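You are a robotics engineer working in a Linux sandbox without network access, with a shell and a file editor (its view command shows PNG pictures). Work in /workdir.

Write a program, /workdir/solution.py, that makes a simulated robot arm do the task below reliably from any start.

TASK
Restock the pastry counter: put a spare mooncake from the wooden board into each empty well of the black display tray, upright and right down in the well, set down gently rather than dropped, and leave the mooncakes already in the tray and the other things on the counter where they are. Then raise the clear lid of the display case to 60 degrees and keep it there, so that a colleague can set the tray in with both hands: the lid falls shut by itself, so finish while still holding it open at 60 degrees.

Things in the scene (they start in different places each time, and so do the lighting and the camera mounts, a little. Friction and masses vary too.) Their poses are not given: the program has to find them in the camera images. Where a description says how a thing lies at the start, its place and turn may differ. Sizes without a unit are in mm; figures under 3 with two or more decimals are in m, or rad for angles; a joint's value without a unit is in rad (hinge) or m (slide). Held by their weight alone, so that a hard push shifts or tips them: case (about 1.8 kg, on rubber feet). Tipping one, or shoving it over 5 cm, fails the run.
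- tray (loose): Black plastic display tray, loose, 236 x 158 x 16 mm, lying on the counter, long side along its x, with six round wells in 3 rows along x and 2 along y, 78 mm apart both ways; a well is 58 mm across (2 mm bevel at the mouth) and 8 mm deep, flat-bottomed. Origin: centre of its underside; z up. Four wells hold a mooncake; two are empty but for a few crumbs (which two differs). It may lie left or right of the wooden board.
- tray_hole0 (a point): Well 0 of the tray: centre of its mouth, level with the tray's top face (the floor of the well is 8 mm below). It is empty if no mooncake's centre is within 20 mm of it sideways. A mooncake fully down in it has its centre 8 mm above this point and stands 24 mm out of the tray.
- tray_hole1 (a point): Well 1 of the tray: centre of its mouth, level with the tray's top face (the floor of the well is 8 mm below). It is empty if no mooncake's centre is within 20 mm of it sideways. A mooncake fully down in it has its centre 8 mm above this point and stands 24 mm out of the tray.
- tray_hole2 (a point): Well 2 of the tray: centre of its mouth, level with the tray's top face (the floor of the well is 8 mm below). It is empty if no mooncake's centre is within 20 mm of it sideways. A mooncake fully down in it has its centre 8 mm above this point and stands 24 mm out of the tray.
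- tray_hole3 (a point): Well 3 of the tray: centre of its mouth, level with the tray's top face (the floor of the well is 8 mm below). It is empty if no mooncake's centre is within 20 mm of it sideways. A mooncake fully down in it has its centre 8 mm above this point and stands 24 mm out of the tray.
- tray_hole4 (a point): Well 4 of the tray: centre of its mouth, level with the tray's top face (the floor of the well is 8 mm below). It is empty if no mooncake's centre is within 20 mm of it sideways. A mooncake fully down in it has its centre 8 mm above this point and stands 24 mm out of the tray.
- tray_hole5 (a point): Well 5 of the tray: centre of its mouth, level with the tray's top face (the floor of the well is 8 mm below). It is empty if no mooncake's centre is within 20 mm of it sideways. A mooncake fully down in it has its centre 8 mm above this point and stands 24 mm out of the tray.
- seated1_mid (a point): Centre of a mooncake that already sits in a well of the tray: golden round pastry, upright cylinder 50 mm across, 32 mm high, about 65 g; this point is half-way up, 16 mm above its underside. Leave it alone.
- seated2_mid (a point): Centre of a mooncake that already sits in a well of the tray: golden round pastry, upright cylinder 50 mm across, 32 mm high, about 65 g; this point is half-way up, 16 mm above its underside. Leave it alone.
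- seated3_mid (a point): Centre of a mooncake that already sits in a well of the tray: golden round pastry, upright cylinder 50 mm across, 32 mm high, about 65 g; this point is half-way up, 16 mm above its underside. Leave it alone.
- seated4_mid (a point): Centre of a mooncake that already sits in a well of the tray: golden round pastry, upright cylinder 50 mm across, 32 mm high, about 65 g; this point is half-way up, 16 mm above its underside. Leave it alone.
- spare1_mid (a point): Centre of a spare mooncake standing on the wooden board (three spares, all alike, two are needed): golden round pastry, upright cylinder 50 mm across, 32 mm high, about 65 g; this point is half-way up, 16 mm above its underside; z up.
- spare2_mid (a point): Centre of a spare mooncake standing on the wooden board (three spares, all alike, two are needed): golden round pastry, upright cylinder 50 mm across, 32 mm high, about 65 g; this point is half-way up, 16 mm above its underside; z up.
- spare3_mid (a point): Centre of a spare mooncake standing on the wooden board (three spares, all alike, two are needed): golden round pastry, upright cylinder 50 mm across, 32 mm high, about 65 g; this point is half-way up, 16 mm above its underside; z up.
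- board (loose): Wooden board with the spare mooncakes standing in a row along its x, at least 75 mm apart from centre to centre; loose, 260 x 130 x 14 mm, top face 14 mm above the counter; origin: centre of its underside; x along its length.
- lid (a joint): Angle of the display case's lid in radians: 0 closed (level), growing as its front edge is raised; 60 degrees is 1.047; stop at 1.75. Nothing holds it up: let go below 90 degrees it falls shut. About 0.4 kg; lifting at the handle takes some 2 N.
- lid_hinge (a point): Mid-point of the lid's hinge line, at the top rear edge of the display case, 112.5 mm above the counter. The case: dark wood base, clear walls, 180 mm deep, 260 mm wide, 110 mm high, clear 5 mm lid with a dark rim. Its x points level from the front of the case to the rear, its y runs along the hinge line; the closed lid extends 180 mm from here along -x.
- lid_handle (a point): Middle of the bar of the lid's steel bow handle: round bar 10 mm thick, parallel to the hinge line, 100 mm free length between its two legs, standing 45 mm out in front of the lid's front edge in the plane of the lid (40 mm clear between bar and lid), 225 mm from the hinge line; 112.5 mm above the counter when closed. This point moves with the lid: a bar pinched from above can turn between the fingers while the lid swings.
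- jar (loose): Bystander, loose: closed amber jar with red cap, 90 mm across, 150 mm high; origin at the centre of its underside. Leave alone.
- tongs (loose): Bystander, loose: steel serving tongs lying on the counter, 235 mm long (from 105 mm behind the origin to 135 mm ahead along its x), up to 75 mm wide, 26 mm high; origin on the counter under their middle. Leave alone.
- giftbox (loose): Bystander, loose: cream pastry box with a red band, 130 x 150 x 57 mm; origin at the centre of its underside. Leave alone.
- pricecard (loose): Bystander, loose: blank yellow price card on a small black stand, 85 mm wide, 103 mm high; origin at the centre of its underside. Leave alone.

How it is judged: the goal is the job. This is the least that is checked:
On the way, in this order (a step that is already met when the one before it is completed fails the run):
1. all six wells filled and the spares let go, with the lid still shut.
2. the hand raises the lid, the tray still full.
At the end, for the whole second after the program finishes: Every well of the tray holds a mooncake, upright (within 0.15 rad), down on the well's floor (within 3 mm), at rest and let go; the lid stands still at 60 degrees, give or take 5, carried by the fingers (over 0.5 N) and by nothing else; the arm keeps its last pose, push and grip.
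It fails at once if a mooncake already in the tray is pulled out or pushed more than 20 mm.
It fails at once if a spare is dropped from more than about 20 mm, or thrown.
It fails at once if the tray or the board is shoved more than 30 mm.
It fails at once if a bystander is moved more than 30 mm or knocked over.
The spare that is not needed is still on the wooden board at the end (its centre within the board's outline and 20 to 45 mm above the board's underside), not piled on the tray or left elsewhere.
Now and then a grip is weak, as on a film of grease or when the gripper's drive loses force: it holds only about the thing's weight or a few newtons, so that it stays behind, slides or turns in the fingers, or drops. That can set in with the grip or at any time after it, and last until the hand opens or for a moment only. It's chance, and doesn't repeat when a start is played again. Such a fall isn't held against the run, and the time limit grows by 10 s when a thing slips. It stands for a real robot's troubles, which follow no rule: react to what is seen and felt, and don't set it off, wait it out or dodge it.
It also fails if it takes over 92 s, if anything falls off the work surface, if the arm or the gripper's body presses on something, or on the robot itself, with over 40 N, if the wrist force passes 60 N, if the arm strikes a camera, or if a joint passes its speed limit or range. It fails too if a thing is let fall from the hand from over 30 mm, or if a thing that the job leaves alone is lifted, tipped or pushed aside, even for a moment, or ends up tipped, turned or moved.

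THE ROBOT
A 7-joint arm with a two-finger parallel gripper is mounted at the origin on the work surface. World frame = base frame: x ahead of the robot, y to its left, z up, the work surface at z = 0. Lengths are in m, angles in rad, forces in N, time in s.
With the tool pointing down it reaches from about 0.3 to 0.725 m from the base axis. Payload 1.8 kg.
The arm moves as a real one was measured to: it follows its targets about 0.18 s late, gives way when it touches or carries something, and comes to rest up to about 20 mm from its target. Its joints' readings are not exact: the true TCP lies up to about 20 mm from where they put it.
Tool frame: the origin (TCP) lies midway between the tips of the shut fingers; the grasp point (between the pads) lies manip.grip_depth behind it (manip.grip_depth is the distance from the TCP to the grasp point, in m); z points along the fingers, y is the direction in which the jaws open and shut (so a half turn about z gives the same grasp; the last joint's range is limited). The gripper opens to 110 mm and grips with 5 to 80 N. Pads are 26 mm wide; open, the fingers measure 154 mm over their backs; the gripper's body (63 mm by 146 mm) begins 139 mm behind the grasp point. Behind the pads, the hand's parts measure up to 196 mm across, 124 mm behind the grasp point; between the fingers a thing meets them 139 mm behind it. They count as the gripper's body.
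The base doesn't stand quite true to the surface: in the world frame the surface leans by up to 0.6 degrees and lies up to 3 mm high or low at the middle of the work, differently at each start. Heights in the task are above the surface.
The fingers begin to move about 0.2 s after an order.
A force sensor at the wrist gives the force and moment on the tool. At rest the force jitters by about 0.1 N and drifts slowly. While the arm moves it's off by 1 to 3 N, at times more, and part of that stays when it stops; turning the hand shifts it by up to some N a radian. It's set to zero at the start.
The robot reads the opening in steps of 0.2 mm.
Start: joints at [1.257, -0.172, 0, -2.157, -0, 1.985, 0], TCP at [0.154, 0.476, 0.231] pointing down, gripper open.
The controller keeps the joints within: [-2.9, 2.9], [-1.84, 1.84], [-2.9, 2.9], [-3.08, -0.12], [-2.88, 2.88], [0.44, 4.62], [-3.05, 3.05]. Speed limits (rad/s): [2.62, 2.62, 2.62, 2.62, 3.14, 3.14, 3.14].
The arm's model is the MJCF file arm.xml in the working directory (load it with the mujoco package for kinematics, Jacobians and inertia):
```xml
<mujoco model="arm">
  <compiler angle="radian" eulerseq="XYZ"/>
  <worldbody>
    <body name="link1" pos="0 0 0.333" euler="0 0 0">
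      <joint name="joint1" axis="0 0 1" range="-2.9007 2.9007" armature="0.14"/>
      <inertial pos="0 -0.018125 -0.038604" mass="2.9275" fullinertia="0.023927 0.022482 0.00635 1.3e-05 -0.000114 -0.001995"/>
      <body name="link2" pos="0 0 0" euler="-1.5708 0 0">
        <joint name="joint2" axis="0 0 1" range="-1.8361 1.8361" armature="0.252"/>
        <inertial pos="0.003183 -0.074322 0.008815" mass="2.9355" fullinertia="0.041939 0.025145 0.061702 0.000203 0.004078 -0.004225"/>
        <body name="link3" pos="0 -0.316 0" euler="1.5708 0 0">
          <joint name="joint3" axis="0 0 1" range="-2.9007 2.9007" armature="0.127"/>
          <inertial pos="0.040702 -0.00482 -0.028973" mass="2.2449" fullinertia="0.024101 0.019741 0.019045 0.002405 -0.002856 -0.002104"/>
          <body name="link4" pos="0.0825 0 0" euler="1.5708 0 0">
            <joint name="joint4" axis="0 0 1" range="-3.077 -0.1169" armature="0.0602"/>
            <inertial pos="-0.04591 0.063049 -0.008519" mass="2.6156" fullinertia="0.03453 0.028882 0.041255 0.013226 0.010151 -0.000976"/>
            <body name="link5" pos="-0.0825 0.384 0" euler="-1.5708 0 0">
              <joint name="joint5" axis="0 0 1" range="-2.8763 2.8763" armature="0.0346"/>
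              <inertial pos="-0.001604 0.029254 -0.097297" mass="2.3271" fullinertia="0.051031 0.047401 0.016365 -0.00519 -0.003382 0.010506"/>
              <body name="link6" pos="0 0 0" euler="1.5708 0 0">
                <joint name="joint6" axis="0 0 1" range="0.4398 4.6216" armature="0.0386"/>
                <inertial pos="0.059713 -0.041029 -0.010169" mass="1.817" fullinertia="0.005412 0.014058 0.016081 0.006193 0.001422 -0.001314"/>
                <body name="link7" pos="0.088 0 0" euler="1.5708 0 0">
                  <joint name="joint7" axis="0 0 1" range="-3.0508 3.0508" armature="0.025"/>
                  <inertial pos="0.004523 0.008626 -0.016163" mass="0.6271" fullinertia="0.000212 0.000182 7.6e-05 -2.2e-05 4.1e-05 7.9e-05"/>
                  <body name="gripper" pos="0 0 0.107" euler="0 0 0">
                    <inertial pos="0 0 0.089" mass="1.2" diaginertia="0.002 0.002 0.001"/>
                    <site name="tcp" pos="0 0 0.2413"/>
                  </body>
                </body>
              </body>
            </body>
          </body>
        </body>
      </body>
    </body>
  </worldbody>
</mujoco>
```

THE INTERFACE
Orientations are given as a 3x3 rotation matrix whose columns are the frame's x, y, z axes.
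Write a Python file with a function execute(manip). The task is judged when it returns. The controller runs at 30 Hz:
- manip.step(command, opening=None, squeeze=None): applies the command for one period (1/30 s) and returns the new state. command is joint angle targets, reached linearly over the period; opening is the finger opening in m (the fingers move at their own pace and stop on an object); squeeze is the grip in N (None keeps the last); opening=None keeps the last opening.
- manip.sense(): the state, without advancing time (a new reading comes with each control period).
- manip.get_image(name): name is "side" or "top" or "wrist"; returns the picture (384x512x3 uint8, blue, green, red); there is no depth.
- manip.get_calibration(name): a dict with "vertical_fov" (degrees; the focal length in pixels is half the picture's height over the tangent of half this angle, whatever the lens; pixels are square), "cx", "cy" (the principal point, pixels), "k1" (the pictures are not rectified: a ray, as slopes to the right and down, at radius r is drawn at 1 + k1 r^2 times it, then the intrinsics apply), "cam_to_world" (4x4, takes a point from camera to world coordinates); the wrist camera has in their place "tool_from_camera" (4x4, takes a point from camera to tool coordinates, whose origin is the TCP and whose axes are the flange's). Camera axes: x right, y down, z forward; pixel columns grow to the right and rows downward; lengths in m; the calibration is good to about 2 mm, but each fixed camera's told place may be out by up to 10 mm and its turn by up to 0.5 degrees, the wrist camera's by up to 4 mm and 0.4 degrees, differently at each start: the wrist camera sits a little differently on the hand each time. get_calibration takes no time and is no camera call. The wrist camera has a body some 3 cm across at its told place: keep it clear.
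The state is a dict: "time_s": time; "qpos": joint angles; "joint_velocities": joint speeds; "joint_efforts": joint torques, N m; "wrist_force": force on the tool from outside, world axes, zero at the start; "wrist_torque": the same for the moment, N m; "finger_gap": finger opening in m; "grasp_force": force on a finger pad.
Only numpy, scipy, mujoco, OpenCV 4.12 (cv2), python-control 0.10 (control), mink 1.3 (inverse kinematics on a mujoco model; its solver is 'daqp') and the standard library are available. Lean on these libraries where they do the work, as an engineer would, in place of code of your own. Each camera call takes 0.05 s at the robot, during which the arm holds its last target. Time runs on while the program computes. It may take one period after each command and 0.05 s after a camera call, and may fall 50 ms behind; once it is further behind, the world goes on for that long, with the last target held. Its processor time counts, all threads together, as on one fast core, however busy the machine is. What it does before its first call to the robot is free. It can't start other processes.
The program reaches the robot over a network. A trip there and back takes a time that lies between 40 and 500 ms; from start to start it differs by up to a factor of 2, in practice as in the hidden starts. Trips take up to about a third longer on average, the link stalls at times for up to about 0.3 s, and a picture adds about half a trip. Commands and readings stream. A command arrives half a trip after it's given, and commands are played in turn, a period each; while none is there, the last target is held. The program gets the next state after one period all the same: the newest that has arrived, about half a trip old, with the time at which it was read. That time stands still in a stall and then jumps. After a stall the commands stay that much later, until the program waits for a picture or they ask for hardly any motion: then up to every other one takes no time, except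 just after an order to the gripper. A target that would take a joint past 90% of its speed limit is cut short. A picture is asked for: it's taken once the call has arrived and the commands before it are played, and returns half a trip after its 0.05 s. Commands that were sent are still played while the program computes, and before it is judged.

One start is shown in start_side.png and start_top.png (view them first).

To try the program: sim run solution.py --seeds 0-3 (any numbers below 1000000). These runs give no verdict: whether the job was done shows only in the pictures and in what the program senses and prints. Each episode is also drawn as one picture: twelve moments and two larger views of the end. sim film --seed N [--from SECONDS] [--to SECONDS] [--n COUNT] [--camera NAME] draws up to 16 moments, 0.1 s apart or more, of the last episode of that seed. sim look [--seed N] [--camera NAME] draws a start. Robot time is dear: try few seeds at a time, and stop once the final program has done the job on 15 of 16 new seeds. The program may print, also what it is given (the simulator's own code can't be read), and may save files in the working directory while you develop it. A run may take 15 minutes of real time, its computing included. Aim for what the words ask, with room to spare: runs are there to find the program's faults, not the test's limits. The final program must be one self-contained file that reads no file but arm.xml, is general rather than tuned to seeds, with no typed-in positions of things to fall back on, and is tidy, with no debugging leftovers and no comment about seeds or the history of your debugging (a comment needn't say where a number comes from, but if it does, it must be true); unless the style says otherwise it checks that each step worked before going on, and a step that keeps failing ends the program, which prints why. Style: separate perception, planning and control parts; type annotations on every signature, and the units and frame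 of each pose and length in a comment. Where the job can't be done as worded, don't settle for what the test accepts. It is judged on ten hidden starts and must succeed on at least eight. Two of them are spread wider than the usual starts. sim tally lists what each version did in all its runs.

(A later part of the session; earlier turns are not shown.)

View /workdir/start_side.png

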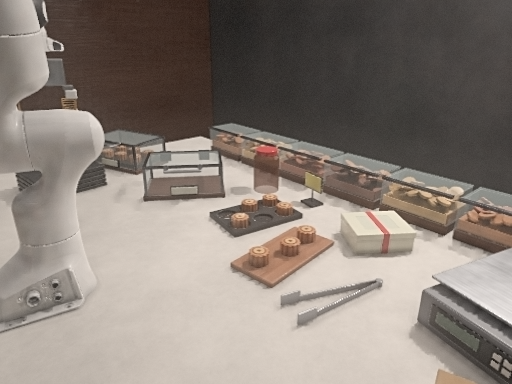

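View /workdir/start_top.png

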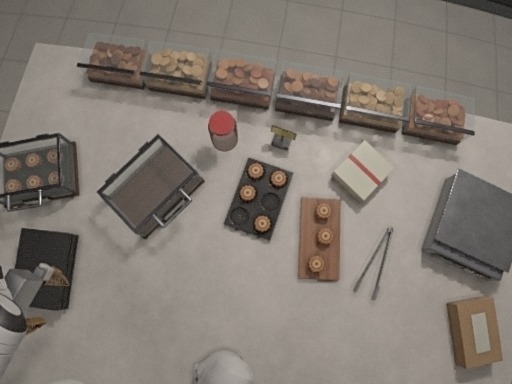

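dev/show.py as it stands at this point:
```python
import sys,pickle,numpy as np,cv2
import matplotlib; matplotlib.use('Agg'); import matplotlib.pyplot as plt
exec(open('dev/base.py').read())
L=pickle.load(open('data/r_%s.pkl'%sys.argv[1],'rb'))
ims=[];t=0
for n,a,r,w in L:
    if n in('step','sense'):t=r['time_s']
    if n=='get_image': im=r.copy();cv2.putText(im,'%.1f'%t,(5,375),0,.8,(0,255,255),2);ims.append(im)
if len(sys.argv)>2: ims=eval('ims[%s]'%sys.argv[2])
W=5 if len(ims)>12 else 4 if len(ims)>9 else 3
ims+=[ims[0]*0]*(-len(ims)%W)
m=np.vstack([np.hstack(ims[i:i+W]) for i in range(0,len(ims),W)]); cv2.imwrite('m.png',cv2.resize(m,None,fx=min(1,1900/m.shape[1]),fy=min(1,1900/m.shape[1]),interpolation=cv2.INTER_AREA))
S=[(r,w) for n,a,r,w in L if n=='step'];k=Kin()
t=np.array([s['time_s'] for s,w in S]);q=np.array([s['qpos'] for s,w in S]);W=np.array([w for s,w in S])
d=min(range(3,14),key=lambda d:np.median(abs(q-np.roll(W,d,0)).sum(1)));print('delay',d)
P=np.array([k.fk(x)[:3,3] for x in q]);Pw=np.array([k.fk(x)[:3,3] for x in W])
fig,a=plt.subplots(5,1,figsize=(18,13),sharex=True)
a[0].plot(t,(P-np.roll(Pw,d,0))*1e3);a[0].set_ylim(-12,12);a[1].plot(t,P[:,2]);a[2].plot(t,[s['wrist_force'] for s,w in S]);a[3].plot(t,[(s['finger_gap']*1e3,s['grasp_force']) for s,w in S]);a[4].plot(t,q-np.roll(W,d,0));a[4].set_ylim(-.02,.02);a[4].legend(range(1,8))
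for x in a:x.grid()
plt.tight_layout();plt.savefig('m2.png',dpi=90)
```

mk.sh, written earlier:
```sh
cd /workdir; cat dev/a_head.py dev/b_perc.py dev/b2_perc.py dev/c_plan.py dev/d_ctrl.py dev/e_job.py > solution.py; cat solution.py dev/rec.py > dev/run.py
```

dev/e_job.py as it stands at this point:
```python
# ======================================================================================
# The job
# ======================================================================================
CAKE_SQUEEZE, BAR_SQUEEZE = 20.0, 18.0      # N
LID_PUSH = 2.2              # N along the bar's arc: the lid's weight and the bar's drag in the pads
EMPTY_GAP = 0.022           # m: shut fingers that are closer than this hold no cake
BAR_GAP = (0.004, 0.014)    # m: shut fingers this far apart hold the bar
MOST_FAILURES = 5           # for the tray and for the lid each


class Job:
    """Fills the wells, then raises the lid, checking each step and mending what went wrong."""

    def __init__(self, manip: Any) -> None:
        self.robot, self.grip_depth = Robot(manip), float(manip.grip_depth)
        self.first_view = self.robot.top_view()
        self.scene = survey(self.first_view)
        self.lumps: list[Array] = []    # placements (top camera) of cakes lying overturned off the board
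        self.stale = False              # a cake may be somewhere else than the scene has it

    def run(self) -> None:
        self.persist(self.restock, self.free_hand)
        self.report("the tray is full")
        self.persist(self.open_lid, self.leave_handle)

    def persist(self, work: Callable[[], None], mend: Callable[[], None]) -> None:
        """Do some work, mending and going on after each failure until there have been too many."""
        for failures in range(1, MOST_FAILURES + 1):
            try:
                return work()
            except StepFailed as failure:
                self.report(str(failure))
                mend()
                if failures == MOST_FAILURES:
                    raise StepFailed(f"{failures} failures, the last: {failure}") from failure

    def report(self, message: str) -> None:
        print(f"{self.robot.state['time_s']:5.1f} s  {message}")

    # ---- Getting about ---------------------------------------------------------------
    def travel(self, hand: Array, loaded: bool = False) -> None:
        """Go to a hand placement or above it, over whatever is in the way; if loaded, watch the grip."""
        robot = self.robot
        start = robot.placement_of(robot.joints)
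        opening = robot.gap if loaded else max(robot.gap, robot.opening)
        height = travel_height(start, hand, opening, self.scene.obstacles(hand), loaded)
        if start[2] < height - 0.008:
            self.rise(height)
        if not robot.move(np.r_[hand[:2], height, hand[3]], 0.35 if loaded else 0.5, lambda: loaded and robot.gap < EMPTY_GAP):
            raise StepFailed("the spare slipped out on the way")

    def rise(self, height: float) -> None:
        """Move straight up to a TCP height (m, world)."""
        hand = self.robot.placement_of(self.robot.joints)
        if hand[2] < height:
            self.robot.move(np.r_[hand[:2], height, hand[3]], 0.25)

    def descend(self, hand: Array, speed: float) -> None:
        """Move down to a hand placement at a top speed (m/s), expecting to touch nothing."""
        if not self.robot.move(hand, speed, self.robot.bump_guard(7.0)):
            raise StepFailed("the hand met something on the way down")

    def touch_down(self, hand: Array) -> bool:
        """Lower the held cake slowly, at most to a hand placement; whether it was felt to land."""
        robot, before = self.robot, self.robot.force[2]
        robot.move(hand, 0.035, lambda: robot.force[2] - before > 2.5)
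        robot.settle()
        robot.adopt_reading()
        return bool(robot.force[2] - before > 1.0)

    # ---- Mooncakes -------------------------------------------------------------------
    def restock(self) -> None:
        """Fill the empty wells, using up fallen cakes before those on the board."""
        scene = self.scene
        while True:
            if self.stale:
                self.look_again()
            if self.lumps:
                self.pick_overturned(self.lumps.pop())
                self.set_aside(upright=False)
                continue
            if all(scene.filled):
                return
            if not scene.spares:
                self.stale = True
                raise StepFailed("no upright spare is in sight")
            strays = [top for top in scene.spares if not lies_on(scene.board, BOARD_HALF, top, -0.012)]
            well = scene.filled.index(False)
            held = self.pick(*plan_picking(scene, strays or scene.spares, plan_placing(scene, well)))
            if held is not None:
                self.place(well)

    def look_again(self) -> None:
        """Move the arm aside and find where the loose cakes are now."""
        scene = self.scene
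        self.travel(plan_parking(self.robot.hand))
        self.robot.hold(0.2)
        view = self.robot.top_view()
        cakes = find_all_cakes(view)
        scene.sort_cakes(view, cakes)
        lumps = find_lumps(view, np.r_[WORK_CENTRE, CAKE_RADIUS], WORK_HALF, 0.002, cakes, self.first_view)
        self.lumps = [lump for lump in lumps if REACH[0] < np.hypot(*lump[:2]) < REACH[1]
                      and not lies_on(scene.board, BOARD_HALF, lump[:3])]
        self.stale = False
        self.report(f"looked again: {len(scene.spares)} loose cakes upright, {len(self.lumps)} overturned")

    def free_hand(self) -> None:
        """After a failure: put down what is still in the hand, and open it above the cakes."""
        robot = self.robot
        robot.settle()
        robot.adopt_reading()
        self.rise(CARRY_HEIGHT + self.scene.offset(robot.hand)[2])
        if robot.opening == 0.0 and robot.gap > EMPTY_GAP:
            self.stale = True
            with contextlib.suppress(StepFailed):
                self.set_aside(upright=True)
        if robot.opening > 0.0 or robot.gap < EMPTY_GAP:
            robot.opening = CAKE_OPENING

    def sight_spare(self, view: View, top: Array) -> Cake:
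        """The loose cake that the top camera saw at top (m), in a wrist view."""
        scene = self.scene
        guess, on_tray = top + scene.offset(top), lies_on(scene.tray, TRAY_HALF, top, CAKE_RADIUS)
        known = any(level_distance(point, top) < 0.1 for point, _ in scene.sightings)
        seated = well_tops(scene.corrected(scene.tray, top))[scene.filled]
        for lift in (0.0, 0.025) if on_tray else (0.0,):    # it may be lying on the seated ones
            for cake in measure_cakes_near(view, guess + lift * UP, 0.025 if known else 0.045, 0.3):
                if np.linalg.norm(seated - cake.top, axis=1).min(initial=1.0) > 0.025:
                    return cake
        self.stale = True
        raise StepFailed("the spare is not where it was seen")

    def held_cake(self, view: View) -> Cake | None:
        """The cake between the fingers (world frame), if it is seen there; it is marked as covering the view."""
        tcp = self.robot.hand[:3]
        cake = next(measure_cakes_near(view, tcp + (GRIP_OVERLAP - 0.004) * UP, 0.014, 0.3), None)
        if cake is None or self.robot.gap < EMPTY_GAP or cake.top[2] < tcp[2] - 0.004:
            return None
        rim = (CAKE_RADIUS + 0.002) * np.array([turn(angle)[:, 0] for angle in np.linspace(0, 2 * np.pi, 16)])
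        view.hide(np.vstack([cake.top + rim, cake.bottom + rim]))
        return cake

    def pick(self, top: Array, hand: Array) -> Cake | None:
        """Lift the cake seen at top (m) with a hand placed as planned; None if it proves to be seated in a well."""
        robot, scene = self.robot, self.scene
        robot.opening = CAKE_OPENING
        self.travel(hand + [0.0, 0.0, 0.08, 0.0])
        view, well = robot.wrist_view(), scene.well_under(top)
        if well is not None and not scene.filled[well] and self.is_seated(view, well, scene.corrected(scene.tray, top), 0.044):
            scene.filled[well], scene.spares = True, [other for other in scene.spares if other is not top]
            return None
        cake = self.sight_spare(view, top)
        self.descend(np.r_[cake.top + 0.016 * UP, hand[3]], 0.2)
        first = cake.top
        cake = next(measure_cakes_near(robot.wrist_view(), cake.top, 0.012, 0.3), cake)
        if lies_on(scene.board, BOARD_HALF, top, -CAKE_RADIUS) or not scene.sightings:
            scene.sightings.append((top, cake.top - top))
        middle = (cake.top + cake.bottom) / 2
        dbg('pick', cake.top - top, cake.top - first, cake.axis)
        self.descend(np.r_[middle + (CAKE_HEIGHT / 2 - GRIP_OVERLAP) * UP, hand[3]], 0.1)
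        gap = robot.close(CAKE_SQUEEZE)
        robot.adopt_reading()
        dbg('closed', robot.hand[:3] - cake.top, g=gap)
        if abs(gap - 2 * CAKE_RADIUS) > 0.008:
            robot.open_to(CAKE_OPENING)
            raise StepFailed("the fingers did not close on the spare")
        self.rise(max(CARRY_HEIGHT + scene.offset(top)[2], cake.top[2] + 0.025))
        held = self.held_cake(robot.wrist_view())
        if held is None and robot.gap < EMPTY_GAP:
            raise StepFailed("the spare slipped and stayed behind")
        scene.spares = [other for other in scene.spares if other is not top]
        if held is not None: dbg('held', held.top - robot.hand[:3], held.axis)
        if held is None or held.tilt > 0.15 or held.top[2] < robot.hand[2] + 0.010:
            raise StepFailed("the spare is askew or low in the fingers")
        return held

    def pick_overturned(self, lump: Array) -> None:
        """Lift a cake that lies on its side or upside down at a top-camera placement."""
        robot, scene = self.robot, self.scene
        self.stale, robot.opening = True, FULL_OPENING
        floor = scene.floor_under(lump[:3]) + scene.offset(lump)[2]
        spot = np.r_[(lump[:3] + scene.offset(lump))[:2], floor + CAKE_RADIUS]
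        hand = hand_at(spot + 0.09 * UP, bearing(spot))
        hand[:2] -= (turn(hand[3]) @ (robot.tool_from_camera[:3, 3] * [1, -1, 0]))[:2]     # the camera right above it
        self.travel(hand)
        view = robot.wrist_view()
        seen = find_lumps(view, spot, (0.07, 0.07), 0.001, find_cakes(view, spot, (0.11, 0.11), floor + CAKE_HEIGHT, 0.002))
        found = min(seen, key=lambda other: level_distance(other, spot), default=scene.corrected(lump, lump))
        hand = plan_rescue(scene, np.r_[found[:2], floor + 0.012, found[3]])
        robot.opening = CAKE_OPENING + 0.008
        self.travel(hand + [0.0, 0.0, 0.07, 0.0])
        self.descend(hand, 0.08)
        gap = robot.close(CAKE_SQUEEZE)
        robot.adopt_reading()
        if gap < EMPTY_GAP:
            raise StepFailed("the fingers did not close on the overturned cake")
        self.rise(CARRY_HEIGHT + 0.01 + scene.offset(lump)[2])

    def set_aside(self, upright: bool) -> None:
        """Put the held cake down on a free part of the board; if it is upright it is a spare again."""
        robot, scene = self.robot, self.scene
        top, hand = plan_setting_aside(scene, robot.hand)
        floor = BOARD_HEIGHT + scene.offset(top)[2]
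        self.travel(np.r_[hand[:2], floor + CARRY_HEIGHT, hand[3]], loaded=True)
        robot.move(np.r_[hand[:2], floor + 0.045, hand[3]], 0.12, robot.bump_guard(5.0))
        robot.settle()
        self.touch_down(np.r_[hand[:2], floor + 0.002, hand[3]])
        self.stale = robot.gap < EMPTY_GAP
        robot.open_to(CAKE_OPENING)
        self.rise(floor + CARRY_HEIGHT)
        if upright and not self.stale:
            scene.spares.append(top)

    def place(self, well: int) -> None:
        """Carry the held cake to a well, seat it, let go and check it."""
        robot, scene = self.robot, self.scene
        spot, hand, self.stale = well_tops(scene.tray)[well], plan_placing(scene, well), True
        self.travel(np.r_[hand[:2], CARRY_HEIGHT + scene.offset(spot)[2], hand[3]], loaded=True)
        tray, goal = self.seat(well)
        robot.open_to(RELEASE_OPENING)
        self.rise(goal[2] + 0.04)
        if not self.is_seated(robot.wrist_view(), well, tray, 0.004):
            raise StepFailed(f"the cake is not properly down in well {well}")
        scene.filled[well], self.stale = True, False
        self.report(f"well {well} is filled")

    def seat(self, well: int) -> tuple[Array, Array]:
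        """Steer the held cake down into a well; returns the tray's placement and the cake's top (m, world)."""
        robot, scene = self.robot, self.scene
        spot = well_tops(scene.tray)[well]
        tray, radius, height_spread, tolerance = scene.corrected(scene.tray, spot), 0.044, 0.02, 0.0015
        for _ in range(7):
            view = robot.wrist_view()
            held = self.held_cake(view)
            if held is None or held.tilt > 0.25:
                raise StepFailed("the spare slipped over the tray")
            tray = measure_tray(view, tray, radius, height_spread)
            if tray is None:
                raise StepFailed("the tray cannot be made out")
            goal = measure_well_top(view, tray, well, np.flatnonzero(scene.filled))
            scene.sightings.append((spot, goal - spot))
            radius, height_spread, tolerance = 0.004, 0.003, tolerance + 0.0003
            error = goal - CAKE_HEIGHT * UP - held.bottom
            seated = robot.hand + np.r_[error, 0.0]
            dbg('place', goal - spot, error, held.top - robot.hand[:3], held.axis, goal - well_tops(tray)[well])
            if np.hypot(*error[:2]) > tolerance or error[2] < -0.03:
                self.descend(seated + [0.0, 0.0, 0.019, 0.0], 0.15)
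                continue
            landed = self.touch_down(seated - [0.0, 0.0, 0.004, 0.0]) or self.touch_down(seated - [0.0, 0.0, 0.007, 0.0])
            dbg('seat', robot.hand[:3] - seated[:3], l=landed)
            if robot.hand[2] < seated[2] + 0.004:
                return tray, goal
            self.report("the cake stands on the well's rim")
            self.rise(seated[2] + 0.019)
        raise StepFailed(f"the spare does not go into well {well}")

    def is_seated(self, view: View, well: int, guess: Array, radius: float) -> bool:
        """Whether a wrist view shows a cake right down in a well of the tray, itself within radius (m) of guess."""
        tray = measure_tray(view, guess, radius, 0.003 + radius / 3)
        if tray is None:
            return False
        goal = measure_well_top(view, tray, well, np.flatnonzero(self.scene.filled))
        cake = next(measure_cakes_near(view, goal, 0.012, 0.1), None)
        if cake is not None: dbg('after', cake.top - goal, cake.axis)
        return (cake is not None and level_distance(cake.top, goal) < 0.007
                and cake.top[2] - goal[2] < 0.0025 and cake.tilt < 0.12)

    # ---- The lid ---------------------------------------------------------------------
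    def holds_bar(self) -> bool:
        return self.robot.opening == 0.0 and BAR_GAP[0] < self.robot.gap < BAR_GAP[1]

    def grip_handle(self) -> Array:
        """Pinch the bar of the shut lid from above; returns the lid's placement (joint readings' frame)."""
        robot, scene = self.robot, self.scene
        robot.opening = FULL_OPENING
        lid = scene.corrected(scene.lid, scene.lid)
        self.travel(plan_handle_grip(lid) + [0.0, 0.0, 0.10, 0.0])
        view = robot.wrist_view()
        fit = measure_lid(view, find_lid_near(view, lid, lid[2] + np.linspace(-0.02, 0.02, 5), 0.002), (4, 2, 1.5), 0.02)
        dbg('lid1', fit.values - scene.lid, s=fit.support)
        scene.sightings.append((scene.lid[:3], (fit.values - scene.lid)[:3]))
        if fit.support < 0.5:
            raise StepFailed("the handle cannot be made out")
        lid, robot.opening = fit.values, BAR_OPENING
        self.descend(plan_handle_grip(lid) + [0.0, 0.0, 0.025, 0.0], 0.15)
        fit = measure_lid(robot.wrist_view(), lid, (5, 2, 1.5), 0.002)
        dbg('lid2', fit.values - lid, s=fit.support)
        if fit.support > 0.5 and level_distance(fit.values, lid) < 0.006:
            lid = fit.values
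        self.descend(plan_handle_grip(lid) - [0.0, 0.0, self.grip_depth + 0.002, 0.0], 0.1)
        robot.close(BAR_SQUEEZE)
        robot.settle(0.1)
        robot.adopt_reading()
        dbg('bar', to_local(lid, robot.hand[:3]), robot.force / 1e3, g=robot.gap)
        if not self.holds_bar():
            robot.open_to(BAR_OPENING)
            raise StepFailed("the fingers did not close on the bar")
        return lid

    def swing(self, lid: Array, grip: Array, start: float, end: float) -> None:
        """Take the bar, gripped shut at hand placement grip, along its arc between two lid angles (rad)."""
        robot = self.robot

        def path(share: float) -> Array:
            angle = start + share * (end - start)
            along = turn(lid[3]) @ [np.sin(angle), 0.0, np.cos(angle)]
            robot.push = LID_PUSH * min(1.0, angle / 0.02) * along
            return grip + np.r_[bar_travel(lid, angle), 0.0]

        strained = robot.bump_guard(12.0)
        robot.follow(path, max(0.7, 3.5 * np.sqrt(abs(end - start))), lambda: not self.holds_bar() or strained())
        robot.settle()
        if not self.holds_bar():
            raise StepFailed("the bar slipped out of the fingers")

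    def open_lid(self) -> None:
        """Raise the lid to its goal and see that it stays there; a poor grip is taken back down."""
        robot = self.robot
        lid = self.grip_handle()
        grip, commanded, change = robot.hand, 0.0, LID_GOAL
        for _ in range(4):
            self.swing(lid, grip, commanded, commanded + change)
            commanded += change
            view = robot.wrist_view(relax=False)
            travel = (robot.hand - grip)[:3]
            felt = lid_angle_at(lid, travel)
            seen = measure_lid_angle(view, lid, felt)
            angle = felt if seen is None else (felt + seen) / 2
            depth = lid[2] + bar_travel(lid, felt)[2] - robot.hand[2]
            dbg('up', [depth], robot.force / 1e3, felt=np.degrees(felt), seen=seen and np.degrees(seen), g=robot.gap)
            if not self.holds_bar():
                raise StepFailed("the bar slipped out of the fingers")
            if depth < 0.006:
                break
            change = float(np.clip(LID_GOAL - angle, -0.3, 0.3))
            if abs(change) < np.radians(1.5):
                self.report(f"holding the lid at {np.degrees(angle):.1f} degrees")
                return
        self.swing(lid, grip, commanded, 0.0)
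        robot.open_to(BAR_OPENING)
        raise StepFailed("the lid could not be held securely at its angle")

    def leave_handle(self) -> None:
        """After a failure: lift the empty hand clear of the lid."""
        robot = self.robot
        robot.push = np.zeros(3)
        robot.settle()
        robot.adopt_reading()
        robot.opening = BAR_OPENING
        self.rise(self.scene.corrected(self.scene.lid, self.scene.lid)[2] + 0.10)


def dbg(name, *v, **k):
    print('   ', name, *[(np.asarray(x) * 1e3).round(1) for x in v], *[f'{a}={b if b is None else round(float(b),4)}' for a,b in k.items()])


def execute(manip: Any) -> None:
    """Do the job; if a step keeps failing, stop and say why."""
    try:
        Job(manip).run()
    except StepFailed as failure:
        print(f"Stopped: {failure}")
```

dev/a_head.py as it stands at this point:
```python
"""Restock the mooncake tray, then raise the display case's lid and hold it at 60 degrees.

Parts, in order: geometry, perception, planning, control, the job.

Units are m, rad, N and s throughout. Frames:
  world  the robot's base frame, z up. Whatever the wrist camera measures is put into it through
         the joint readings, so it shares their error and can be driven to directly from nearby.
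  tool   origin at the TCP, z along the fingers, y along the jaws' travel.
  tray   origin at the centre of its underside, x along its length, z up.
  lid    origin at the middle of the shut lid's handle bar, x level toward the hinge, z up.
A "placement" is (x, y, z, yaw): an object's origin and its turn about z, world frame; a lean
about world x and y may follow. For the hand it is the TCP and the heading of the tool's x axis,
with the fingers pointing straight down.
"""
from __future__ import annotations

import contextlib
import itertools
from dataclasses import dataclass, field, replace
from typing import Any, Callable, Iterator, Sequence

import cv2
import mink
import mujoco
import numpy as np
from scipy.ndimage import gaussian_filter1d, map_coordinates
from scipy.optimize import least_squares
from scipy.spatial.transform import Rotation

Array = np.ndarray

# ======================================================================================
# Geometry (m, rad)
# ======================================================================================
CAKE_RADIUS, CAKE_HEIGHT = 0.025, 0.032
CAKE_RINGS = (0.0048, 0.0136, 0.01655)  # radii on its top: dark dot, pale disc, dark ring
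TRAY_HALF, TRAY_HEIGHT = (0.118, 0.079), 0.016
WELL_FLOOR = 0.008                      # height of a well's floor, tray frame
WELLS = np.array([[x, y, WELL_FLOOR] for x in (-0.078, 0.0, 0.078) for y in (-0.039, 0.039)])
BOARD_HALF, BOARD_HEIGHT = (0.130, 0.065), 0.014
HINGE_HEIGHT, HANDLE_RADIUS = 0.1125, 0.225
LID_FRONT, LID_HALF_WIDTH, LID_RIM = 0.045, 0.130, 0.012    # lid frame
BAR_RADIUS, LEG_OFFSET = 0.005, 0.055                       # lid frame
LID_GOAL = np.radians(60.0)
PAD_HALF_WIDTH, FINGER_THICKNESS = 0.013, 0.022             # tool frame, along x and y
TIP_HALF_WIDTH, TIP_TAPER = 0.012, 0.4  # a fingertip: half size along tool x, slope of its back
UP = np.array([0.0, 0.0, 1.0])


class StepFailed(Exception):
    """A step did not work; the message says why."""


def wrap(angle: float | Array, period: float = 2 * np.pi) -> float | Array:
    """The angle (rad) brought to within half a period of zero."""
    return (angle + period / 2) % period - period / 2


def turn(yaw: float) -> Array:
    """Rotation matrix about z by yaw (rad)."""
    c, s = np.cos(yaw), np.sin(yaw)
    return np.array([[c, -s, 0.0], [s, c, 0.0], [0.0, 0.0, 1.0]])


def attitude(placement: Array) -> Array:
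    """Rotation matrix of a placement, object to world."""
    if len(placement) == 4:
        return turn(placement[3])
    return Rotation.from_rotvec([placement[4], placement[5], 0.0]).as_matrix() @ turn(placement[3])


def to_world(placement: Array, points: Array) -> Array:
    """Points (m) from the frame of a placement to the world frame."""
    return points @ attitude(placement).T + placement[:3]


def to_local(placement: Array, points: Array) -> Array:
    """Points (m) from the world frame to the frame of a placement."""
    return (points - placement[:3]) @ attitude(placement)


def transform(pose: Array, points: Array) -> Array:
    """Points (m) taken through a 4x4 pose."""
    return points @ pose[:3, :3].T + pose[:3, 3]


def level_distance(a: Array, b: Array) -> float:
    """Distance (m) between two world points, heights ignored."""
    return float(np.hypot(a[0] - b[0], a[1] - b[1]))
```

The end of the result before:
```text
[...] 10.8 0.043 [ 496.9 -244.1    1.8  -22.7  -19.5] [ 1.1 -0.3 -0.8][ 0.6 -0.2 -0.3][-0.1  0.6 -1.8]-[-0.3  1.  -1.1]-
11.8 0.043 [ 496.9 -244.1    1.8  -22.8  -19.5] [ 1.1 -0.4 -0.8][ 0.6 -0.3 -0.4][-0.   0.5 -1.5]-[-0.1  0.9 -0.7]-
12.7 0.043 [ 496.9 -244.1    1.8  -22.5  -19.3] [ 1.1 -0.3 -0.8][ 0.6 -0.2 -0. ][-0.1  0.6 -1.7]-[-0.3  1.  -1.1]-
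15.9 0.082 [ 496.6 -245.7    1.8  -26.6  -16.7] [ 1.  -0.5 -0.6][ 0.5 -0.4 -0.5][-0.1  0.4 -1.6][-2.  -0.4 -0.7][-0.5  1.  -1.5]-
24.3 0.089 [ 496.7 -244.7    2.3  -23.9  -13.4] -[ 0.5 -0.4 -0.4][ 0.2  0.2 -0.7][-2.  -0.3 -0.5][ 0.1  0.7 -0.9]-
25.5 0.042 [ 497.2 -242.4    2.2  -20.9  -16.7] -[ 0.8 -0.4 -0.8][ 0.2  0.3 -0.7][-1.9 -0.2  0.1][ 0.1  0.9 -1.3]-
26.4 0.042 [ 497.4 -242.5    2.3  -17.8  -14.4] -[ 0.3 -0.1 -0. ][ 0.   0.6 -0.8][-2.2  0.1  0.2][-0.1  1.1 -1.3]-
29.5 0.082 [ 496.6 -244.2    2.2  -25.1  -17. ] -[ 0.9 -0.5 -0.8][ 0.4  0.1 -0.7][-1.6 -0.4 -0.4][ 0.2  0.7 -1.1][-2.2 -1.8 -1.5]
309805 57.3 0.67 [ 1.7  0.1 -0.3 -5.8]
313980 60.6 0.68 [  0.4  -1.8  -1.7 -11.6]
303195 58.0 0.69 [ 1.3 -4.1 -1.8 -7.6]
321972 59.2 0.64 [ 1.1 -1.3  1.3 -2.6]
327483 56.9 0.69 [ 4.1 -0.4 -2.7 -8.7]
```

```bash
cd /workdir; sed -i 's/(0.0048, 0.0136, 0.01655)/(0.0048, 0.01355, 0.0165)/' dev/a_head.py; python - <<'E'
s=open('dev/e_job.py').read()
s=s.replace("and cake.top[2] - goal[2] < 0.0025 and cake.tilt < 0.12)","and cake.top[2] - goal[2] < 0.003 and cake.axis @ attitude(tray)[:, 2] > np.cos(0.1))")
s=s.replace("measure_cakes_near(view, goal, 0.012, 0.1)","measure_cakes_near(view, goal, 0.012, 0.3)")
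open('dev/e_job.py','w').write(s)
E
sh dev/mk.sh; sim run dev/run.py --seeds 5-10 | grep -v drawn
```

```text
seed 5: ran (41.32 s, 0.97 s of it while the program computed)
  peaks (forces smoothed over 0.04 s; joint_speed as a share of its limit): {'wrist_N': 7.01, 'joint_speed': 0.7}
  printed:
        pick [  2.8 -15.    2.7] [ 0.3  1.5 -0.2] [ -7.3  35.7 999.3]
        closed [ -0.4  -0.4 -18.7] g=0.0474
        held [-0.4  0.2 18.8] [ -7.9  27.2 999.6]
        place [10.1 -8.2  6.2] [  7.3   7.  -63. ] [-0.3  0.1 19.1] [ -2.1  22.1 999.8] [ 0.  -0.   0.2]
        place [ 9.3 -6.4  6.4] [ -0.7   1.6 -18.7] [-0.4  0.1 19. ] [  4.2  16.9 999.8] [ 0.  -0.1  0.3]
        seat [ 0.5 -0.3  1. ] l=1.0
        after [ 0.4 -0.6  0.2] [-17.2   9.6 999.8]
     15.5 s  well 2 is filled
        pick [  6.2 -16.3   3.5] [0.3 2.  0.7] [ -3.6  28.5 999.6]
        closed [ -0.1   0.6 -18.3] g=0.0476
        held [ 0.8  0.3 19.3] [-20.9   9.1 999.7]
        place [  9.8 -11.3   5. ] [  0.9  -5.6 -68.4] [ 0.5  0.6 19.1] [  -7.7    4.6 1000. ] [-0.  -0.  -0.1]
        place [ 9.  -9.   4.9] [ -0.4   1.7 -18.6] [ 0.5  0.6 19.1] [-12.4  -6.6 999.9] [-0.  -0.  -0.1]
        seat [ 0.3 -0.6  0.4] l=1.0
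        after [ 0.  -1.9 -0.3] [  0.6  17.3 999.9]
     28.2 s  well 5 is filled
     28.2 s  the tray is full
        lid1 [14.4 -7.2 11.5  3.8] s=0.8386
        lid2 [-0.6  1.6  0.2  3.7] s=0.8387
        bar [  0.9  -1.  -20.7] [ 1.2 -0.1 -1.1] g=0.0073
        up [14.2] [-0.7 -3.2  2. ] felt=59.708 seen=59.9826 g=0.0073
     39.4 s  holding the lid at 59.8 degrees
    REC 310190
seed 6: ran (40.85 s, 0.98 s of it while the program computed)
  peaks (forces smoothed over 0.04 s; joint_speed as a share of its limit): {'wrist_N': 7.07, 'joint_speed': 0.6}
  printed:
        pick [  2.  -12.6   9.6] [-0.2  1.2 -0.7] [ -3.   40.4 999.2]
        closed [ -0.4   0.  -18.7] g=0.0476
        held [ 1.1  0.7 18.7] [ -0.1  10.7 999.9]
        place [ 7.7 -9.2  9. ] [  5.8   2.9 -66.2] [ 0.9  1.2 19. ] [ -8.3   9.2 999.9] [0.1 0.1 0.8]
        place [ 7.4 -6.7  9.1] [  1.5   3.1 -17.8] [ 0.8  1.1 18.8] [  4.8  18.  999.8] [0.1 0.1 0.5]
        place [ 7.6 -6.8  9. ] [  0.6  -0.1 -18.4] [ 0.8  1.1 18.8] [ -6.1  22.7 999.7] [0.2 0.1 0.7]
        seat [-0.6  0.  -0.1] l=1.0
        after [-0.7  0.2  0.7] [ -6.6  23.1 999.7]
     15.2 s  well 0 is filled
        pick [ 1.5 -7.6  8.2] [ 0.3  2.  -0.2] [  2.4  13.7 999.9]
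        closed [  0.4  -0.6 -18. ] g=0.0474
        held [-0.9  0.8 18.4] [ -0.5  21.8 999.8]
        place [ 9.5 -5.6  8.7] [  2.6   1.7 -66.5] [-1.1  0.6 18.5] [-13.9  18.9 999.7] [ 0.  -0.   0.1]
        place [ 8.8 -3.6  8.8] [ -0.1   2.3 -18.7] [-1.1  0.6 18.5] [ -9.9  21.1 999.7] [ 0.1 -0.1  0.4]
        place [ 8.8 -3.6  8.7] [ -0.2   0.2 -19.1] [-1.   0.5 18.8] [-13.8  24.  999.6] [ 0.1 -0.1  0.4]
        seat [ 0.9 -0.2  0.2] l=1.0
        after [ 0.6 -0.2 -0.3] [-10.7   4.4 999.9]
     28.6 s  well 1 is filled
     28.6 s  the tray is full
        lid1 [16.6 -7.7 13.3  1.2] s=0.8185
        lid2 [-1.5  1.6 -0.4  2.1] s=0.8839
        bar [  0.9  -0.3 -20.6] [ 1.1 -0.1 -1.1] g=0.0073
        up [15.9] [ 0.1 -3.8  1.4] felt=60.0239 seen=59.8237 g=0.0073
     38.9 s  holding the lid at 59.9 degrees
    REC 308559
seed 7: ran (41.94 s, 0.72 s of it while the program computed)
  peaks (forces smoothed over 0.04 s; joint_speed as a share of its limit): {'wrist_N': 5.89, 'joint_speed': 0.64}
  printed:
        pick [ 5.4 -7.9  6.5] [-0.9  3.7 -0.1] [-38.   23.2 999. ]
        closed [  0.1  -0.  -18.2] g=0.0474
        held [ 0.7  1.2 18.7] [-41.3   9.7 999.1]
        place [ -2.  -15.9   4. ] [ -9.7  -9.9 -68.3] [ 0.5  1.1 18.2] [-38.9   0.5 999.2] [0. 0. 0.]
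        place [ -2.1 -12.9   4. ] [  1.5   1.  -18.9] [ 0.5  1.1 18.2] [-33.5  -0.6 999.4] [0.  0.  0.1]
        seat [-0.6  1.8  0.5] l=1.0
        after [-1.9  1.   0.7] [-20.5  18.4 999.6]
     14.4 s  well 0 is filled
        pick [ 7.9 -9.3  7. ] [-0.7  2.   0.2] [-36.3  16.9 999.2]
        closed [  0.7  -0.3 -18.2] g=0.0476
        held [ 0.3  1.  18.5] [-34.4   5.7 999.4]
        place [ -1.2 -16.    4.8] [ -0.7  -3.6 -65.2] [ 0.3  1.1 18.5] [-31.4   6.6 999.5] [0.1 0.1 0.8]
        place [ -0.5 -13.8   5. ] [  2.3   1.2 -18.3] [ 0.3  1.  18.3] [-27.3   7.9 999.6] [0.2 0.2 0.9]
        place [ -0.3 -13.7   5.4] [ -0.3  -1.5 -18.3] [ 0.3  1.1 18.4] [-30.9   4.9 999.5] [0.2 0.2 1.1]
        seat [-1.   1.  -0.5] l=1.0
        after [-1.7 -0.1 -0.8] [-20.2  17.5 999.6]
     28.0 s  well 2 is filled
     28.0 s  the tray is full
        lid1 [12.8 -3.9 14.4 -0.5] s=0.8214
        lid2 [-0.7  1.4 -3.1  2.7] s=0.7548
        bar [  0.4  -1.  -20.4] [-1.5 -1.9  1.2] g=0.0073
        up [13.2] [-1.8 -3.9  2.6] felt=59.6967 seen=59.1511 g=0.0073
     40.1 s  holding the lid at 59.4 degrees
    REC 283585
seed 8: ran (47.06 s, 0.99 s of it while the program computed)
  peaks (forces smoothed over 0.04 s; joint_speed as a share of its limit): {'wrist_N': 5.48, 'joint_speed': 0.71}
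  printed:
        pick [ 1.7 -5.   6.2] [0.7 1.5 0. ] [ 10.5  29.3 999.5]
        closed [ -0.2  -0.4 -18.5] g=0.0474
        held [-0.3  1.3 18.8] [ 21.5  27.7 999.4]
        place [ 6.2 -5.7  6.2] [  4.9  -0.9 -65.4] [-1.   1.1 18.3] [  1.   25.2 999.7] [ 0.  -0.   0.1]
        place [ 5.8 -3.4  5.8] [  0.    2.  -19.4] [-1.   1.  18.6] [ -8.3  22.2 999.7] [ 0. -0.  0.]
        seat [-0.1 -0.3  0. ] l=1.0
        after [-0.2 -0.5  0.4] [  6.2  33.  999.4]
     16.0 s  well 1 is filled
        pick [ 1.2 -5.5  6.8] [0.9 1.6 0.9] [  6.4  46.  998.9]
        closed [  0.2  -0.3 -18.1] g=0.0474
        held [-0.2  1.3 18.3] [ 17.9  37.  999.2]
        place [ 6.3 -6.2  6.1] [  0.8  -2.9 -64.5] [-1.   1.2 17.6] [ -8.5  26.9 999.6] [-0.   0.1 -0.4]
        place [ 5.7 -4.2  6.1] [  0.3   2.7 -18.5] [-1.   1.2 17.6] [ -6.4  29.4 999.5] [-0.   0.  -0.2]
        place [ 5.7 -4.1  5.9] [  0.7  -0.1 -19.3] [-1.   1.1 17.7] [-12.6  21.5 999.7] [-0.   0.1 -0.3]
        seat [-0.3 -0.  -0.1] l=1.0
        after [-0.7 -0.  -0.8] [  1.2  19.9 999.8]
     31.0 s  well 3 is filled
     31.0 s  the tray is full
        lid1 [15.  -4.  11.   4.6] s=0.8157
        lid2 [-3.2  1.8 -0.8  5.1] s=0.8092
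        bar [ -0.1  -0.5 -20.5] [ 0.7  1.5 -0.2] g=0.0073
        up [15.8] [-0.5 -2.   1.2] felt=59.6645 seen=58.7132 g=0.0073
     44.9 s  holding the lid at 59.2 degrees
    REC 310638
seed 9: ran (56.81 s, 1.05 s of it while the program computed)
  peaks (forces smoothed over 0.04 s; joint_speed as a share of its limit): {'wrist_N': 7.6, 'joint_speed': 0.61}
  printed:
        pick [ -2.7 -18.9   7.1] [0. 0. 0.] [  2.8  30.2 999.5]
        closed [ -0.1  -0.4 -18.6] g=0.0476
      8.1 s  the spare is askew or low in the fingers
        pick [ -1.7 -21.5   6.4] [-0.2  2.1  0. ] [  3.2  17.3 999.8]
        closed [  0.1   0.1 -18.2] g=0.0476
        held [ 0.5  0.4 16.3] [ -5.7  20.8 999.8]
        place [  1.2 -14.7   5.1] [  2.6   6.2 -65.1] [ 0.4  0.6 16.5] [-10.7  -0.6 999.9] [-0.1 -0.  -0.5]
        place [  0.6 -12.6   5.7] [  0.3   2.8 -18.3] [ 0.3  0.5 16.1] [-13.9  18.2 999.7] [-0.  -0.  -0.1]
        place [  0.7 -12.6   5.6] [  0.   -0.5 -19.5] [ 0.5  0.6 16.9] [-26.1  12.7 999.6] [-0.  -0.  -0.2]
        seat [0.4 0.5 1.1] l=1.0
        after [-0.3 -0.1  0.1] [ -0.1  16.  999.9]
     26.3 s  well 0 is filled
        pick [  0.  -18.9   6.7] [0.  2.  0.4] [  -5.4    8.2 1000. ]
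        closed [ -1.1   0.7 -18.6] g=0.0468
        held [ 0.3 -0.1 18.3] [ -8.6  15.1 999.8]
        place [  3.  -16.8   5.7] [  3.3   2.3 -66.8] [ 0.3 -0.1 18.3] [ -5.6  17.1 999.8] [ 0.  -0.1 -0.3]
        place [  2.2 -14.8   6.1] [  1.3   1.8 -18.4] [ 0.3 -0.1 18.3] [ -3.3  15.7 999.9] [ 0.  -0.  -0.1]
        place [  5.8 -16.5   7.5] [  4.5  -2.1 -17.3] [ 0.3 -0.1 18.3] [ -5.6  17.8 999.8] [ 0.7 -1.1 -4.2]
        place [  3.8 -17.6   8.3] [ -1.   -0.7 -18. ] [ 0.3 -0.1 18.3] [ -6.8  17.5 999.8] [ 0.8 -1.4 -5.5]
        seat [-1.3 -0.5 -2.2] l=1.0
        after [ 0.2 -3.8 -0.6] [-11.   18.6 999.8]
     41.8 s  well 4 is filled
     41.8 s  the tray is full
        lid1 [ 10.5 -17.    5.8  30.3] s=0.7719
        lid2 [-3.2  2.3 -1.7 -8.2] s=0.7051
        bar [  0.6  -0.2 -20. ] [ 0.6  0.6 -1.6] g=0.006
        up [16.7] [-0.8 -3.1  0.2] felt=60.0582 seen=59.8796 g=0.006
     54.7 s  holding the lid at 60.0 degrees
    REC 331575
seed 10: ran (43.08 s, 1.06 s of it while the program computed)
  peaks (forces smoothed over 0.04 s; joint_speed as a share of its limit): {'wrist_N': 4.79, 'joint_speed': 0.61}
  printed:
        pick [ 11.2 -13.    8.3] [-1.3  2.6 -0.8] [-16.4  23.5 999.6]
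        closed [ -0.2  -0.4 -18.1] g=0.0474
        held [-1.   0.2 18.2] [-26.8  17.3 999.5]
        place [  7.  -19.9   7.8] [ -3.4  -8.1 -65.1] [ 0.6  0.9 17.6] [ 29.   10.1 999.5] [-0.1 -0.   0.4]
        place [  7.5 -17.4   7.7] [  2.5   1.3 -19.2] [ 0.6  0.9 17.5] [ 20.3  11.4 999.7] [ 0.1  0.  -0.3]
        place [  7.9 -17.5   7.5] [  1.2  -1.7 -19.4] [ 0.6  0.9 17.7] [ 27.    2.3 999.6] [ 0.1  0.  -0.3]
        seat [-1.   1.5  1.4] l=1.0
        after [-0.2  1.4  0. ] [ -4.2  20.4 999.8]
     16.1 s  well 1 is filled
        pick [ 13.2 -15.3   8.1] [-0.7  1.7 -0.2] [-10.6  36.5 999.3]
        closed [  0.   -0.1 -18. ] g=0.0474
        held [-0.3 -0.1 18.8] [-29.7  25.  999.2]
        place [  7.2 -18.1   7.4] [ -0.5  -0.3 -66.1] [-0.4  0.2 18.4] [ -3.   29.5 999.6] [-0.   0.1 -0.4]
        place [  7.5 -16.2   7.7] [  1.    1.8 -18.6] [-0.4  0.2 18.5] [  2.   27.3 999.6] [ 0.  -0.   0.1]
        seat [ 0.4 -0.4  0.4] l=1.0
        after [ 0.2 -0.3  0.4] [ -3.6  26.7 999.6]
     29.8 s  well 2 is filled
     29.8 s  the tray is full
        lid1 [15.4 -7.8 14.8  7.4] s=0.8145
        lid2 [-1.5  1.1 -0.8  1. ] s=0.7733
        bar [  0.2  -0.2 -20.5] [ 1.6  0.8 -1.4] g=0.0073
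        up [16.1] [-0.7 -2.9  1.2] felt=59.8887 seen=58.9205 g=0.0073
     41.1 s  holding the lid at 59.4 degrees
    REC 311075
6 run
```

```bash
cd /workdir; python dev/show.py 331575 2:22
```

View /workdir/m.png

View /workdir/m2.png

```text
delay 8
```

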